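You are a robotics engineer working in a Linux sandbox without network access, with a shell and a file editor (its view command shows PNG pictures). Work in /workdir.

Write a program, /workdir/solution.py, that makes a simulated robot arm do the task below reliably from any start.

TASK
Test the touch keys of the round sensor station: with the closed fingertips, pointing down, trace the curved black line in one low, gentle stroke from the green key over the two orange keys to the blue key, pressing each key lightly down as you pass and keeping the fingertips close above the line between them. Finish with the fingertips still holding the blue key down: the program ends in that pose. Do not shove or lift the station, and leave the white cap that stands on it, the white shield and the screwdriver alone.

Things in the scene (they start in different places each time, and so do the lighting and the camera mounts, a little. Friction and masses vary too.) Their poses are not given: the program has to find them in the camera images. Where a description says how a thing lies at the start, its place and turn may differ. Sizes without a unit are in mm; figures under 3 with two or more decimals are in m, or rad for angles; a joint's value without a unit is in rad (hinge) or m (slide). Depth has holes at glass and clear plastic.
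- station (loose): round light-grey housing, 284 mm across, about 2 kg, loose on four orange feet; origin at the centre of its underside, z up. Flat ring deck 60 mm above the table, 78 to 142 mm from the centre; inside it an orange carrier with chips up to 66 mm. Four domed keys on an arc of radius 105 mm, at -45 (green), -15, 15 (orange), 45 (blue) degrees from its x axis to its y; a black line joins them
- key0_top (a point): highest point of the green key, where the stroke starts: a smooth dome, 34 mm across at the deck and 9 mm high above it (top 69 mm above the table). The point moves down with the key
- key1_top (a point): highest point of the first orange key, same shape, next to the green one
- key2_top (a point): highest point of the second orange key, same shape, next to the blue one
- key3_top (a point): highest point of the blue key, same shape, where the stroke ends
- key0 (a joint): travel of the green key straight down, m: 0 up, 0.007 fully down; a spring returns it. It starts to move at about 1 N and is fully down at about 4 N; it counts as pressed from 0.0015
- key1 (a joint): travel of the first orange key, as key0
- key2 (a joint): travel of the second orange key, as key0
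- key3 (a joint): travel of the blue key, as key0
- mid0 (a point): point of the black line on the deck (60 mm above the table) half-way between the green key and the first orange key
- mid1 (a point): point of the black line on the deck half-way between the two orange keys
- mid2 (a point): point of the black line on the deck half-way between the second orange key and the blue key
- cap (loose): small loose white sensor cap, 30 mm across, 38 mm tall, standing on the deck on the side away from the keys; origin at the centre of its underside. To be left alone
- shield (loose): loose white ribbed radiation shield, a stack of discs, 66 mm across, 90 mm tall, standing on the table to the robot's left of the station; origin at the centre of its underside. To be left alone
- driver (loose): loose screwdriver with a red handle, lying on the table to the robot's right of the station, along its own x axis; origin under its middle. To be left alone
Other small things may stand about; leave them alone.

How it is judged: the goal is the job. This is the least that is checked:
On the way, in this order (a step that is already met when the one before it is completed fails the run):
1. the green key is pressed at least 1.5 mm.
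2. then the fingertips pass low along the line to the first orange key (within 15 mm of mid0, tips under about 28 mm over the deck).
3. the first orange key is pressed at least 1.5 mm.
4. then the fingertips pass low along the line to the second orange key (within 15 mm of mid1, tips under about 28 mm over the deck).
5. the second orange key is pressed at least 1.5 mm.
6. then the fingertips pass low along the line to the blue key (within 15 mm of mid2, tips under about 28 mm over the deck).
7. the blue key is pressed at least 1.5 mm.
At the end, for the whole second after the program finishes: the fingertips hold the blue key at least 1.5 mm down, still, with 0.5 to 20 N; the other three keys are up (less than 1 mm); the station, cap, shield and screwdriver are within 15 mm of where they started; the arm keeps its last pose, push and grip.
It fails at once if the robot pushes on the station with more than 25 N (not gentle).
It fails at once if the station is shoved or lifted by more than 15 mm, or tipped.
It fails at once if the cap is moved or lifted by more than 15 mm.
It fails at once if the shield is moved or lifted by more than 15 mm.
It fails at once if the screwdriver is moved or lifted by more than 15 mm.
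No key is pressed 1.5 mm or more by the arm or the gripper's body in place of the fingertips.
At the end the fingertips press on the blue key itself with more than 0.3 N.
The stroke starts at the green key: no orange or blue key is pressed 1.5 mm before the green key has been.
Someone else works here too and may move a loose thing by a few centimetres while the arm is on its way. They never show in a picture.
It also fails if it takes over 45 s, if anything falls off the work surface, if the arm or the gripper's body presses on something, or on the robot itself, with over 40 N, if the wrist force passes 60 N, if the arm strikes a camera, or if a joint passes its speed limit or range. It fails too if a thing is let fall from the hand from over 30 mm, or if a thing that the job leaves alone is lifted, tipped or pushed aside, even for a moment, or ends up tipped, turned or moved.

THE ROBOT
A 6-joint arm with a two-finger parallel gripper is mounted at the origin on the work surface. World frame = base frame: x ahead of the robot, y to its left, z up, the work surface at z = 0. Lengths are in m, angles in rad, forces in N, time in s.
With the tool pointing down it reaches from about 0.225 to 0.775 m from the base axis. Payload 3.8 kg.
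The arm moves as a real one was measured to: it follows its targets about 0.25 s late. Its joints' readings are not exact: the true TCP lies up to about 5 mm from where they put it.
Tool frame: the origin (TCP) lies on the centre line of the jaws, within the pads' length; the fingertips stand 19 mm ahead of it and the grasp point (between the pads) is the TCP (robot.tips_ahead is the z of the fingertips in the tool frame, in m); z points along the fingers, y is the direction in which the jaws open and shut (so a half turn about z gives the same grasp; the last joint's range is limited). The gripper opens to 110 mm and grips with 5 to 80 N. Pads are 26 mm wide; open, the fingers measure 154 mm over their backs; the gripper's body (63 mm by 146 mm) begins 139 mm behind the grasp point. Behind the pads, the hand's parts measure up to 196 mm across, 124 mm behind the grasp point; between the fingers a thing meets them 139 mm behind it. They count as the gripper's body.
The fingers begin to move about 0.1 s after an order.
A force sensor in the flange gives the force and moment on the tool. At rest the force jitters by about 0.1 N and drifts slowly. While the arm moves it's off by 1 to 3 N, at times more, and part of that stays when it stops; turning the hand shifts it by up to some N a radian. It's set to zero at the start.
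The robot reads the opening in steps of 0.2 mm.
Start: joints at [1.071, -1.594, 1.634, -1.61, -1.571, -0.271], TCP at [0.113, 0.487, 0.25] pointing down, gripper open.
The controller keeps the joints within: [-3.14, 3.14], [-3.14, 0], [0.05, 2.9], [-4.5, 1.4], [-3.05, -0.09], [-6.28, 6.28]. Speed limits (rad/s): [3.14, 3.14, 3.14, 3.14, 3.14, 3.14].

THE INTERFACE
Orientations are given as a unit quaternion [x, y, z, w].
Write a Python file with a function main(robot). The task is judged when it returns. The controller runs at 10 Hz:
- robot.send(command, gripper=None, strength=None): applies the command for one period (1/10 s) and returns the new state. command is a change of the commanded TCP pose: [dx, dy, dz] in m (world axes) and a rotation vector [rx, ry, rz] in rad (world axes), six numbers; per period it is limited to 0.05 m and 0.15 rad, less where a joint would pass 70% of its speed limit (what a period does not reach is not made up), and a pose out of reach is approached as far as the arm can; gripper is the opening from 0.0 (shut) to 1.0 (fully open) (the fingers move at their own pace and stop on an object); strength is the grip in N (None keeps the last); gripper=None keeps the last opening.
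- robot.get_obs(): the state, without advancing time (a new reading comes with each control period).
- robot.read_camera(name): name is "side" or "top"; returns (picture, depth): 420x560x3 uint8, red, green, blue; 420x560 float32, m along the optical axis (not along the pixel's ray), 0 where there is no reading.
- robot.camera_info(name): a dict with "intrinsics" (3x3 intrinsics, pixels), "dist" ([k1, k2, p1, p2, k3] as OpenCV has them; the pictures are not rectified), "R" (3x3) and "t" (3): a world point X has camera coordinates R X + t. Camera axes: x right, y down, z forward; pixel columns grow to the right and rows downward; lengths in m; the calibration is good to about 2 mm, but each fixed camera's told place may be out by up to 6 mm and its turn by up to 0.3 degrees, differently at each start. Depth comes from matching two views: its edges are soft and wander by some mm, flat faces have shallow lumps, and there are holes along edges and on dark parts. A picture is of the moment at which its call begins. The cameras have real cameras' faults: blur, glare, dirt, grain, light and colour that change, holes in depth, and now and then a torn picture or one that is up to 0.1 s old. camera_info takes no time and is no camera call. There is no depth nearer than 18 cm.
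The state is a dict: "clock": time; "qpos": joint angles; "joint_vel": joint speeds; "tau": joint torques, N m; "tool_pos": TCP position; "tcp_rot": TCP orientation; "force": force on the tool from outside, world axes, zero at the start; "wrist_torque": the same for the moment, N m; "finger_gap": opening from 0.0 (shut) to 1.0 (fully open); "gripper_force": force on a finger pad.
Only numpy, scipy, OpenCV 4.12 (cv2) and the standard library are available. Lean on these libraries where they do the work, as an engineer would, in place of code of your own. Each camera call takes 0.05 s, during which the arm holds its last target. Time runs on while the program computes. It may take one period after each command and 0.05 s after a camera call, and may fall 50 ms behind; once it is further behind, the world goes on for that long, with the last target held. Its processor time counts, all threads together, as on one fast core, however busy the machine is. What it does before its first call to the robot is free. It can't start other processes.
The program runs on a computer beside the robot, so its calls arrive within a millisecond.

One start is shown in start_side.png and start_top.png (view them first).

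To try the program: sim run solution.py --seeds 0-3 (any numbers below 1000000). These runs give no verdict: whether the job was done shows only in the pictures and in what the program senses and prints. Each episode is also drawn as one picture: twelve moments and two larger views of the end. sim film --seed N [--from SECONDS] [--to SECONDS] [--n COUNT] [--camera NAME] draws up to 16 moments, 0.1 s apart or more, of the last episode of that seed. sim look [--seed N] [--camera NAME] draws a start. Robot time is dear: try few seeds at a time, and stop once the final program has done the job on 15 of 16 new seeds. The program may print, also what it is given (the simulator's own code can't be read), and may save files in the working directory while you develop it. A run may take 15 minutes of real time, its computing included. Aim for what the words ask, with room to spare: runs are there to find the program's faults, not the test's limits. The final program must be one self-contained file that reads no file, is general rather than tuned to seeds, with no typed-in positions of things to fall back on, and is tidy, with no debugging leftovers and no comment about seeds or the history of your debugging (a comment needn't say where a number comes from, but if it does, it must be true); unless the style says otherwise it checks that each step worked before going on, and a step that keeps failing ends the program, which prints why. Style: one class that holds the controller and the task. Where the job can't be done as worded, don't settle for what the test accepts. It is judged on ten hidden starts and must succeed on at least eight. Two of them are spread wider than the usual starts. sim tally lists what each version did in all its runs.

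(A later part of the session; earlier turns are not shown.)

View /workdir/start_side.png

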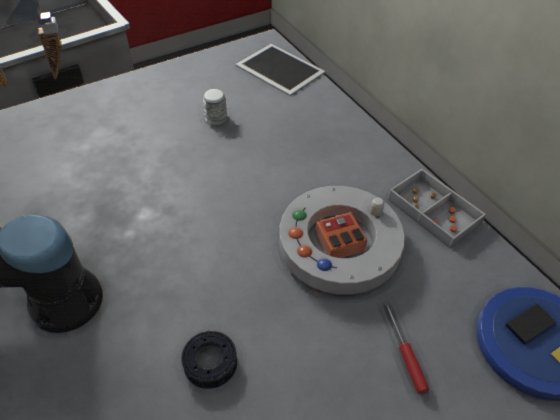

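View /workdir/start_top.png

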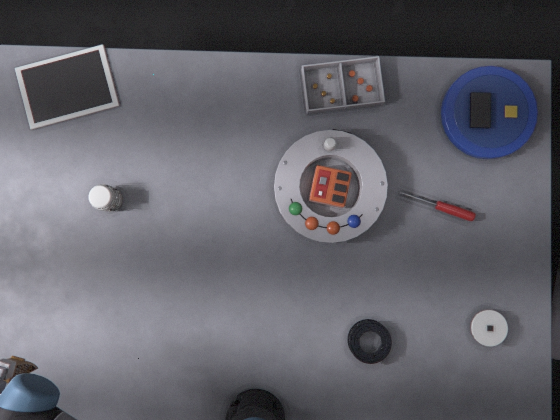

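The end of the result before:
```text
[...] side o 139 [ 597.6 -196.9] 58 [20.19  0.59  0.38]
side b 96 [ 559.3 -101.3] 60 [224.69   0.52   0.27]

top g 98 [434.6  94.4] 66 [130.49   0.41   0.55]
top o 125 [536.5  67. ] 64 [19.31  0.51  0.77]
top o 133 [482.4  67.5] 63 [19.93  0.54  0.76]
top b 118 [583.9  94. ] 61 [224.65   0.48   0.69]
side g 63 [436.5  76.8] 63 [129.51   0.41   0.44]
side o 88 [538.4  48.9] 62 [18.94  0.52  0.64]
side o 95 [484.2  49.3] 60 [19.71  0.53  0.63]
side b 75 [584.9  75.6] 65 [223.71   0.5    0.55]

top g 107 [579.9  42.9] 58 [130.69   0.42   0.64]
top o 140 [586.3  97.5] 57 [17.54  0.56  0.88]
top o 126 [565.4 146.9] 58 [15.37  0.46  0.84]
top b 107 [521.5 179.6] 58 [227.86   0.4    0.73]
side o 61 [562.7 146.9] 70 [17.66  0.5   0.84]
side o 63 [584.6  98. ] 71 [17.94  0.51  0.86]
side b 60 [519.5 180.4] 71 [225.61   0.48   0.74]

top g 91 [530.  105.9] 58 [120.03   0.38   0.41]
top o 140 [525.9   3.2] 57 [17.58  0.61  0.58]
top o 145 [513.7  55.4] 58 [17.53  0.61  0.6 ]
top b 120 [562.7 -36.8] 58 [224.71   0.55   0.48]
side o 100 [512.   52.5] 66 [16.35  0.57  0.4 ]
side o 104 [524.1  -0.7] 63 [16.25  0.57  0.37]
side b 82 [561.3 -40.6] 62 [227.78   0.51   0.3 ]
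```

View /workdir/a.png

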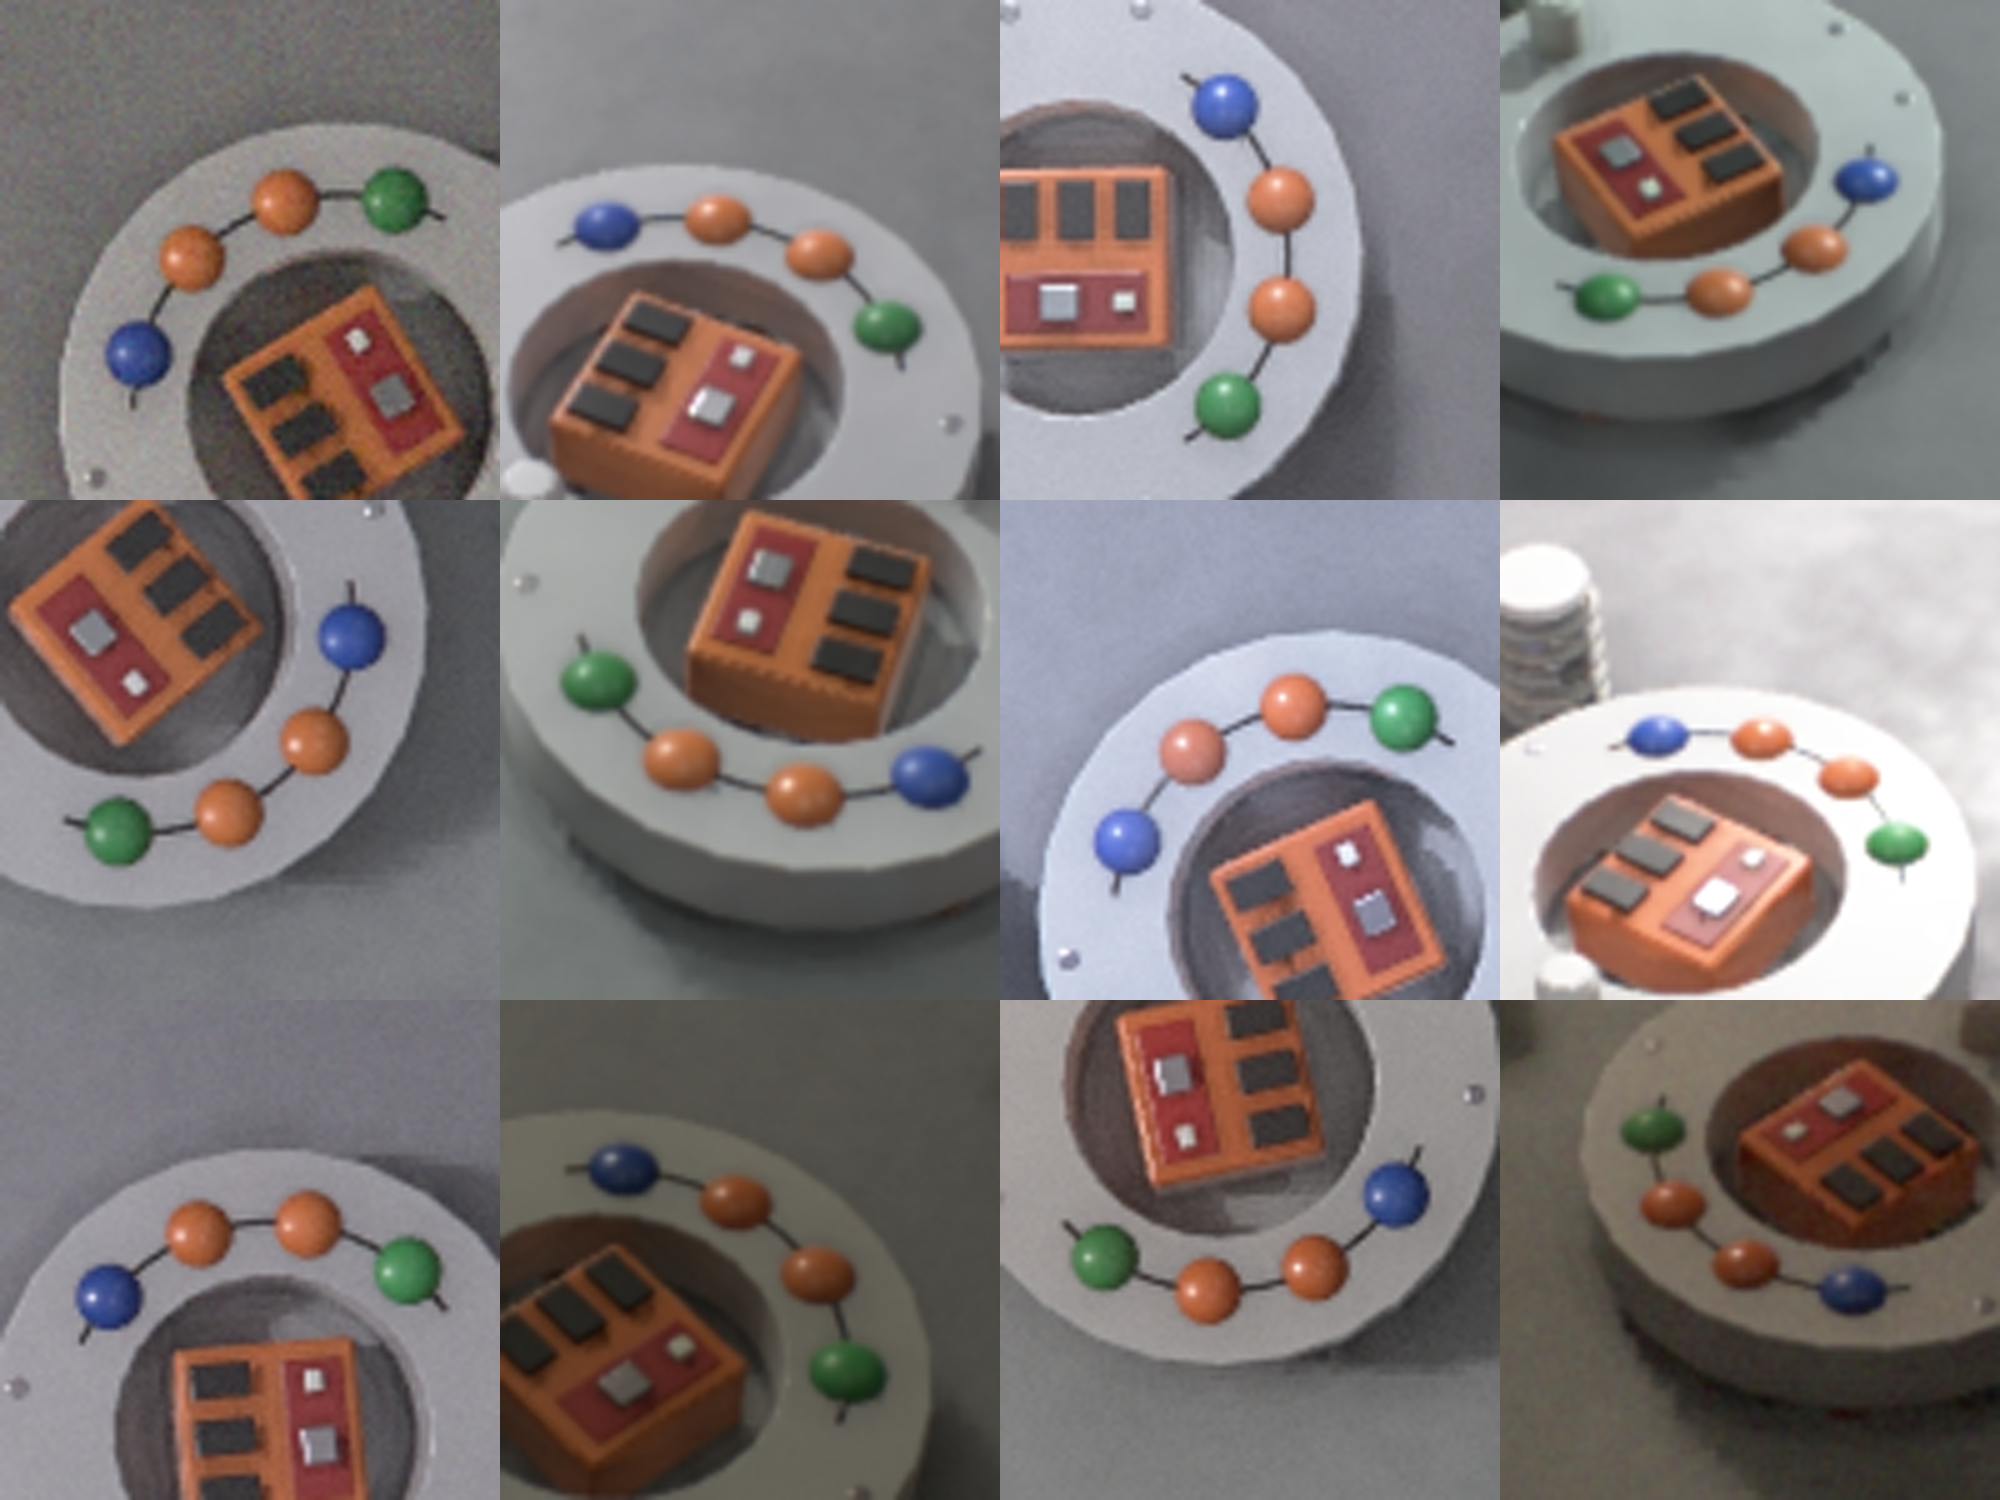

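```bash
cd /workdir; cat > probe2.py <<'E'
import numpy as np, pickle, os, time, cv2
from scipy.spatial.transform import Rotation as Ro
def keys(im,z,I):
    f=cv2.GaussianBlur(im.astype(np.float32),(0,0),.8)
    f*= (lambda m:m.mean()/m)(np.median(f[120:380:4,100:460:4].reshape(-1,3),0))
    hsv=cv2.cvtColor(f/255,cv2.COLOR_RGB2HSV);res={}
    for name,lo,hi in(('g',90,180),('b',200,260)):
        m=((hsv[...,0]>lo)&(hsv[...,0]<hi)&(hsv[...,1]>.25)&(hsv[...,2]>.08)).astype(np.uint8)
        k,L,st,c=cv2.connectedComponentsWithStats(m)
        for i in range(1,k):
            if 40<st[i,4]<260:
                p=cv2.undistortPoints(c[i].reshape(1,1,2),I['intrinsics'],I['dist']).ravel()
                C=-I['t']@I['R'];r=np.r_[p,1]@I['R'];P=C+r*(.063-C[2])/r[2]
                if .045<(C+r*np.median(z[L==i]))[2]<.085: res[name]=P
    return res
def main(robot):
    d={n+'_info':robot.camera_info(n) for n in('top','side')};d['shots']=[];d['log']=[]
    def shot(tag):
        s={n:robot.read_camera(n) for n in('top','side')};s['obs']=robot.get_obs();s['tag']=tag;d['shots'].append(s);return s
    s=shot('start');K=[keys(*s[n],d[n+'_info']) for n in('top','side')];print(K)
    g=np.mean([k['g'] for k in K if 'g' in k],0)
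    o=robot.get_obs();st={'p':o['tool_pos'].copy(),'R':Ro.from_quat(o['tcp_rot'])}
    def step(p,R):
        o=robot.send(np.r_[p-st['p'],(R*st['R'].inv()).as_rotvec()],gripper=0.,strength=20);st['p']=p.copy();st['R']=R
        d['log'].append(np.r_[o['clock'],p,o['tool_pos'],o['force'],o['wrist_torque'],o['finger_gap']]);return o
    def go(p,yaw,T,w=6):
        R=Ro.from_euler('z',yaw)*Ro.from_euler('x',np.pi);p0,R0=st['p'],st['R'];rv=(R*R0.inv()).as_rotvec();n=int(T*10)
        for i in range(1,n+1):
            s=.5-.5*np.cos(np.pi*i/n);step(p0+s*(p-p0),Ro.from_rotvec(rv*s)*R0)
        for i in range(w):step(st['p'],st['R'])
    C=-d['side_info']['t']@d['side_info']['R'];az=np.arctan2(*(C-g)[1::-1])
    print(az)
    go(np.r_[g[:2],.25],az,3);shot('high')
    go(np.r_[g[:2],.12],az,1.5);s=shot('hover')
    go(np.r_[g[:2],.12],az-np.pi/2,2);shot('hover90')
    go(np.r_[g[:2],.12],az,2);s=shot('hover')
    k=keys(*s['side'],d['side_info']);print(k)
    if 'g' in k and 'g' in K[1]: g=g+k['g']-K[1]['g']
    go(np.r_[g[:2],.1],az,1,10);shot('low')
    f0=robot.get_obs()['force']
    for i in range(60):
        o=step(st['p']-[0,0,.0005],st['R'])
        if o['force'][2]-f0[2]>7:break
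    for i in range(10):step(st['p'],st['R'])
    shot('pressed')
    go(np.r_[g[:2],.1],az,1,10);shot('up')
    pickle.dump(d,open('data/q%d.pkl'%(time.time()*1000),'wb'))
E
sim run probe2.py --seeds 0-2
cat > v3.py <<'E'
import pickle,glob,cv2,numpy as np
np.set_printoptions(precision=2,suppress=True,linewidth=200)
out=[];tops=[]
for f in sorted(glob.glob('data/q*.pkl')):
    d=pickle.load(open(f,'rb'));I=d['side_info'];row=[]
    for s in [d['shots'][i] for i in(2,3,5,6)]:
        u,v=cv2.projectPoints((s['obs']['tool_pos']-[0,0,.019])[None],cv2.Rodrigues(I['R'])[0],I['t'],I['intrinsics'],I['dist'])[0].ravel()
        c=cv2.resize(cv2.getRectSubPix(s['side'][0],(81,81),(u,v-15))[...,::-1],None,fx=6,fy=6,interpolation=cv2.INTER_CUBIC)
        cv2.circle(c,(243,333),3,(0,255,255),-1);row.append(c)
    out.append(np.hstack(row));tops.append(np.hstack([d['shots'][i][n][0][...,::-1] for i in(1,2) for n in('top','side')]))
cv2.imwrite('a.png',np.vstack(out));cv2.imwrite('b.png',np.vstack(tops))
L=np.array(d['log']);L[:,1:7]*=1e3;print(L[::4,[0,3,6,7,8,9,13]][:35]);print(L[-85:,[0,3,4,5,6,7,8,9,10,11]])
E
python3 v3.py
```

View /workdir/a.png

View /workdir/b.png

```text
seed 0: ran (22.0 s)
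  peaks (forces smoothed over 0.04 s; joint_speed as a share of its limit): {'wrist_N': 20.83, 'joint_speed': 0.38}
  printed:
    [{'g': array([ 0.45963752, -0.15065741,  0.063     ]), 'b': array([ 0.5529975 , -0.26581699,  0.063     ])}, {'g': array([ 0.4501401 , -0.15742614,  0.063     ]), 'b': array([ 0.54383405, -0.27119827,  0.063     ])}]
    -2.1129272484741515
    {'g': array([ 0.45031014, -0.15725977,  0.063     ]), 'b': array([ 0.54393277, -0.27119234,  0.063     ])}
seed 1: ran (22.1 s)
  peaks (forces smoothed over 0.04 s; joint_speed as a share of its limit): {'wrist_N': 25.57, 'joint_speed': 0.38}
  printed:
    [{'g': array([0.43548681, 0.09442291, 0.063     ]), 'b': array([0.58380713, 0.0939935 , 0.063     ])}, {'g': array([0.43734279, 0.07643675, 0.063     ]), 'b': array([0.58502255, 0.0757241 , 0.063     ])}]
    -1.9660603397999967
    {'g': array([0.43702337, 0.07678263, 0.063     ]), 'b': array([0.58493497, 0.07563553, 0.063     ])}
seed 2: ran (21.95 s, 0.05 s of it while the program computed)
  peaks (forces smoothed over 0.04 s; joint_speed as a share of its limit): {'wrist_N': 17.32, 'joint_speed': 0.38}
  printed:
    [{'g': array([ 0.59002776, -0.10345229,  0.063     ]), 'b': array([0.51118544, 0.02289813, 0.063     ])}, {'g': array([ 0.58808972, -0.10056346,  0.063     ]), 'b': array([0.5089247 , 0.02532092, 0.063     ])}]
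    -2.237598409503044
    {'g': array([ 0.58838725, -0.10065359,  0.063     ]), 'b': array([0.50908851, 0.02534495, 0.063     ])}
seed 0 drawn, picture: /workdir/pics/film_9_0.png
seed 1 drawn, picture: /workdir/pics/film_9_1.png
seed 2 drawn, picture: /workdir/pics/film_9_2.png
3 run
[[  0.2  250.1  250.1   -0.05  -0.05  -0.22   1.  ]
 [  0.6  250.09 250.08   0.08   0.78  -0.42   0.01]
 [  1.   250.08 250.27  -0.49   0.27   0.94   0.  ]
 [  1.4  250.06 250.34   0.38   0.35  -0.33   0.  ]
 [  1.8  250.04 250.2   -0.85   1.04   0.57   0.  ]
 [  2.2  250.02 250.06   0.77   0.48  -0.94   0.  ]
 [  2.6  250.01 250.1   -0.43   0.53  -0.21   0.  ]
 [  3.   250.   250.04  -0.66  -0.39  -0.24   0.  ]
 [  3.4  250.   249.98  -0.68   0.16   0.52   0.  ]
 [  3.9  248.58 249.97  -0.38   1.    -0.31   0.  ]
 [  4.3  217.5  238.21  -0.24   0.35   0.61   0.  ]
 [  4.7  164.91 196.33  -0.03  -0.56  -0.35   0.  ]
 [  5.1  125.62 147.18   0.33   0.84  -0.02   0.  ]
 [  5.5  120.   122.63  -0.37  -0.34  -0.1    0.  ]
 [  5.9  120.   120.11  -0.66  -0.01   0.41   0.  ]
 [  6.4  120.   120.    -1.01   0.33   0.68   0.  ]
 [  6.8  120.   120.    -0.85   0.21  -0.66   0.  ]
 [  7.2  120.   120.    -3.04  -0.46   0.08   0.  ]
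 [  7.6  120.   120.01  -3.76   0.76  -0.29   0.  ]
 [  8.   120.   120.    -4.2    1.33   0.7    0.  ]
 [  8.4  120.   120.    -4.55   1.34   0.48   0.  ]
 [  8.9  120.   120.01  -5.04   1.35   0.76   0.  ]
 [  9.3  120.   120.    -4.05   1.87   0.27   0.  ]
 [  9.7  120.   120.    -3.29   0.48   0.74   0.  ]
 [ 10.1  120.   120.    -1.62  -0.25   0.18   0.  ]
 [ 10.5  120.   120.    -0.11   0.28   0.14   0.  ]
 [ 10.9  120.   120.     0.39   0.21   0.47   0.  ]
 [ 11.3  120.   120.01  -0.     0.01  -0.31   0.  ]
 [ 11.8  113.09 118.03  -0.44  -0.22  -0.23   0.  ]
 [ 12.2  101.91 108.15  -0.15   0.45   0.01   0.  ]
 [ 12.6  100.   100.84  -0.45   0.41   0.99   0.  ]
 [ 13.   100.   100.04  -0.43   0.22   0.79   0.  ]
 [ 13.4  100.   100.    -0.53   0.36   0.96   0.  ]
 [ 13.9   98.    99.13  -0.42   0.8    0.03   0.  ]
 [ 14.3   96.    97.2   -0.31   0.3    0.16   0.  ]]
[[ 12.1  104.12 436.3   85.58 110.99   0.15   0.04  -0.14  -0.02  -0.02]
 [ 12.2  101.91 436.25  85.63 108.15  -0.15   0.45   0.01  -0.02  -0.02]
 [ 12.3  100.49 436.2   85.68 105.51  -0.11   0.21   1.08  -0.02   0.  ]
 [ 12.4  100.   436.15  85.71 103.3   -0.18  -0.41   0.4   -0.02  -0.02]
 [ 12.5  100.   436.1   85.74 101.74  -0.42   0.39   0.81  -0.02  -0.02]
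 [ 12.6  100.   436.09  85.76 100.84  -0.45   0.41   0.99  -0.02  -0.01]
 [ 12.7  100.   436.09  85.77 100.39  -0.58   0.61   1.19  -0.02   0.  ]
 [ 12.8  100.   436.09  85.77 100.18  -0.58   0.56   0.91  -0.02  -0.01]
 [ 12.9  100.   436.09  85.77 100.08  -0.36   0.67   0.81  -0.03  -0.02]
 [ 13.   100.   436.1   85.77 100.04  -0.43   0.22   0.79  -0.02  -0.01]
 [ 13.1  100.   436.1   85.77 100.02  -0.4    0.24   0.8   -0.01  -0.02]
 [ 13.2  100.   436.1   85.77 100.01  -0.63   0.16   0.86  -0.03  -0.02]
 [ 13.3  100.   436.1   85.77 100.01  -0.67   0.52   0.97  -0.02   0.  ]
 [ 13.4  100.   436.09  85.77 100.    -0.53   0.36   0.96  -0.02  -0.01]
 [ 13.6   99.5  436.1   85.77  99.99  -0.44   0.42   0.97  -0.02  -0.01]
 [ 13.7   99.   436.1   85.77  99.84  -0.53   0.44   0.51  -0.03  -0.01]
 [ 13.8   98.5  436.1   85.77  99.54  -0.08   0.47   0.31  -0.02  -0.02]
 [ 13.9   98.   436.1   85.78  99.13  -0.42   0.8    0.03   0.    -0.02]
 [ 14.    97.5  436.1   85.78  98.67  -0.16   0.48   0.15  -0.01  -0.02]
 [ 14.1   97.   436.1   85.77  98.19  -0.6    0.65   0.26  -0.01  -0.02]
 [ 14.2   96.5  436.1   85.77  97.7    0.1    0.6    0.32  -0.02  -0.02]
 [ 14.3   96.   436.1   85.77  97.2   -0.31   0.3    0.16  -0.01  -0.02]
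 [ 14.4   95.5  436.09  85.78  96.7   -0.66   0.28   0.21  -0.02  -0.03]
 [ 14.5   95.   436.09  85.78  96.2   -0.78   0.57  -0.36  -0.    -0.01]
 [ 14.6   94.5  436.09  85.77  95.7   -0.14   0.55  -0.16  -0.01  -0.02]
 [ 14.7   94.   436.09  85.77  95.2    0.1    0.45   0.12  -0.02  -0.02]
 [ 14.8   93.5  436.09  85.78  94.7   -0.24   0.33   0.05  -0.02  -0.02]
 [ 14.9   93.   436.1   85.77  94.21  -0.36   0.68   0.01  -0.    -0.03]
 [ 15.    92.5  436.09  85.77  93.7   -0.16  -0.09   0.23  -0.01  -0.01]
 [ 15.1   92.   436.09  85.77  93.21  -0.43  -0.71   0.46  -0.03  -0.01]
 [ 15.2   91.5  436.09  85.77  92.7   -0.21  -0.4    0.04  -0.01  -0.03]
 [ 15.3   91.   436.09  85.78  92.2   -0.67   0.11  -0.34  -0.01  -0.02]
 [ 15.4   90.5  436.1   85.78  91.71   0.01   0.02  -0.    -0.01  -0.02]
 [ 15.5   90.   436.09  85.77  91.2    0.15  -0.42  -0.09  -0.02  -0.02]
 [ 15.6   89.5  436.1   85.77  90.71  -0.36  -0.49  -0.24  -0.02  -0.02]
 [ 15.7   89.   436.1   85.77  90.21  -0.56  -0.55  -0.02  -0.01  -0.02]
 [ 15.8   88.5  436.14  85.77  89.75  -0.52   0.02   0.4   -0.02  -0.  ]
 [ 15.9   88.   436.14  85.77  89.26  -0.88   0.11   0.6   -0.01   0.01]
 [ 16.    87.5  436.16  85.76  88.78  -1.05  -0.33   1.16  -0.02   0.02]
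 [ 16.1   87.   436.17  85.76  88.29  -0.9   -0.45   1.85  -0.02   0.02]
 [ 16.2   86.5  436.18  85.77  87.81  -1.28  -0.27   1.84  -0.03   0.03]
 [ 16.3   86.   436.2   85.77  87.32  -0.92   0.24   1.99  -0.01   0.04]
 [ 16.4   85.5  436.2   85.76  86.83  -0.75  -0.45   2.11  -0.03   0.06]
 [ 16.5   85.   436.21  85.76  86.33  -0.81  -0.22   2.33  -0.01   0.06]
 [ 16.6   84.5  436.22  85.76  85.86  -0.84   0.09   2.67  -0.01   0.09]
 [ 16.7   84.   436.22  85.75  85.36  -1.33   0.     3.1   -0.01   0.1 ]
 [ 16.8   83.5  436.24  85.76  84.87  -1.06  -0.2    3.16  -0.01   0.1 ]
 [ 16.9   83.   436.24  85.76  84.38  -0.68   0.05   3.15  -0.     0.1 ]
 [ 17.    82.5  436.25  85.76  83.9   -1.09   0.03   3.65  -0.01   0.12]
 [ 17.1   82.   436.27  85.75  83.41  -0.99   0.19   3.64  -0.01   0.14]
 [ 17.2   81.5  436.27  85.75  82.92  -0.86   0.43   3.78   0.     0.14]
 [ 17.3   81.   436.28  85.75  82.43  -1.16   0.26   4.06  -0.01   0.15]
 [ 17.4   80.5  436.29  85.75  81.94  -0.72  -0.02   4.12  -0.01   0.16]
 [ 17.5   80.   436.35  85.74  81.51  -1.29   0.17   6.84   0.01   0.41]
 [ 17.6   79.5  436.43  85.74  81.19  -3.2    0.32  12.36   0.05   1.08]
 [ 17.7   79.5  436.53  85.73  80.93  -5.39   0.78  17.09   0.08   1.77]
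 [ 17.8   79.5  436.58  85.73  80.76  -7.26   0.99  20.97   0.11   2.29]
 [ 17.9   79.5  436.62  85.72  80.68  -7.66   1.08  22.7    0.11   2.57]
 [ 18.    79.5  436.62  85.73  80.64  -8.16   1.14  23.97   0.12   2.7 ]
 [ 18.1   79.5  436.63  85.73  80.62  -8.19   1.03  24.19   0.12   2.76]
 [ 18.2   79.5  436.63  85.72  80.61  -8.42   0.99  24.46   0.12   2.79]
 [ 18.3   79.5  436.64  85.72  80.61  -8.49   0.98  24.5    0.12   2.79]
 [ 18.4   79.5  436.64  85.72  80.61  -8.31   0.91  24.36   0.12   2.8 ]
 [ 18.5   79.5  436.64  85.73  80.61  -8.63   0.86  24.67   0.13   2.8 ]
 [ 18.6   79.5  436.64  85.73  80.6   -8.74   1.    24.55   0.14   2.8 ]
 [ 18.8   80.   436.64  85.73  80.62  -8.43   0.75  24.21   0.11   2.78]
 [ 18.9   81.46 436.61  85.72  80.73  -7.41   0.5   21.97   0.09   2.45]
 [ 19.    83.73 436.47  85.74  81.1   -4.53   0.16  13.65   0.05   1.49]
 [ 19.1   86.58 436.32  85.76  81.95  -0.8    0.04   3.57  -0.02   0.24]
 [ 19.2   89.75 436.24  85.76  83.67  -0.73  -0.13   3.3   -0.01   0.15]
 [ 19.3   92.92 436.21  85.76  86.07  -0.25  -0.04   1.24   0.01   0.09]
 [ 19.4   95.77 436.17  85.76  88.82   0.35  -0.63   0.41  -0.01   0.06]
 [ 19.5   98.04 436.13  85.77  91.66  -0.44  -0.16   0.26  -0.02  -0.02]
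 [ 19.6   99.5  436.13  85.77  94.35  -0.34  -0.07   0.19  -0.01  -0.02]
 [ 19.7  100.   436.14  85.78  96.61  -1.11  -0.54   0.2   -0.02  -0.02]
 [ 19.8  100.   436.14  85.77  98.21  -0.07  -0.6   -0.25  -0.    -0.02]
 [ 19.9  100.   436.13  85.77  99.14  -0.31  -0.35  -0.68  -0.01  -0.03]
 [ 20.   100.   436.11  85.77  99.6   -0.19  -0.11  -0.52  -0.    -0.01]
 [ 20.1  100.   436.13  85.77  99.84  -0.39  -0.3   -0.87  -0.01  -0.01]
 [ 20.2  100.   436.1   85.78  99.91  -0.34  -0.12  -0.22  -0.01  -0.03]
 [ 20.3  100.   436.1   85.78  99.97  -0.47  -0.26  -0.85   0.    -0.03]
 [ 20.4  100.   436.1   85.77  99.98  -0.5   -0.5   -0.65  -0.01  -0.02]
 [ 20.5  100.   436.1   85.78 100.    -0.33  -0.24  -0.66  -0.    -0.03]
 [ 20.6  100.   436.09  85.77 100.    -0.5   -0.03  -0.67   0.01  -0.01]
 [ 20.7  100.   436.1   85.78 100.    -0.27  -0.25  -0.57  -0.01  -0.03]]
```

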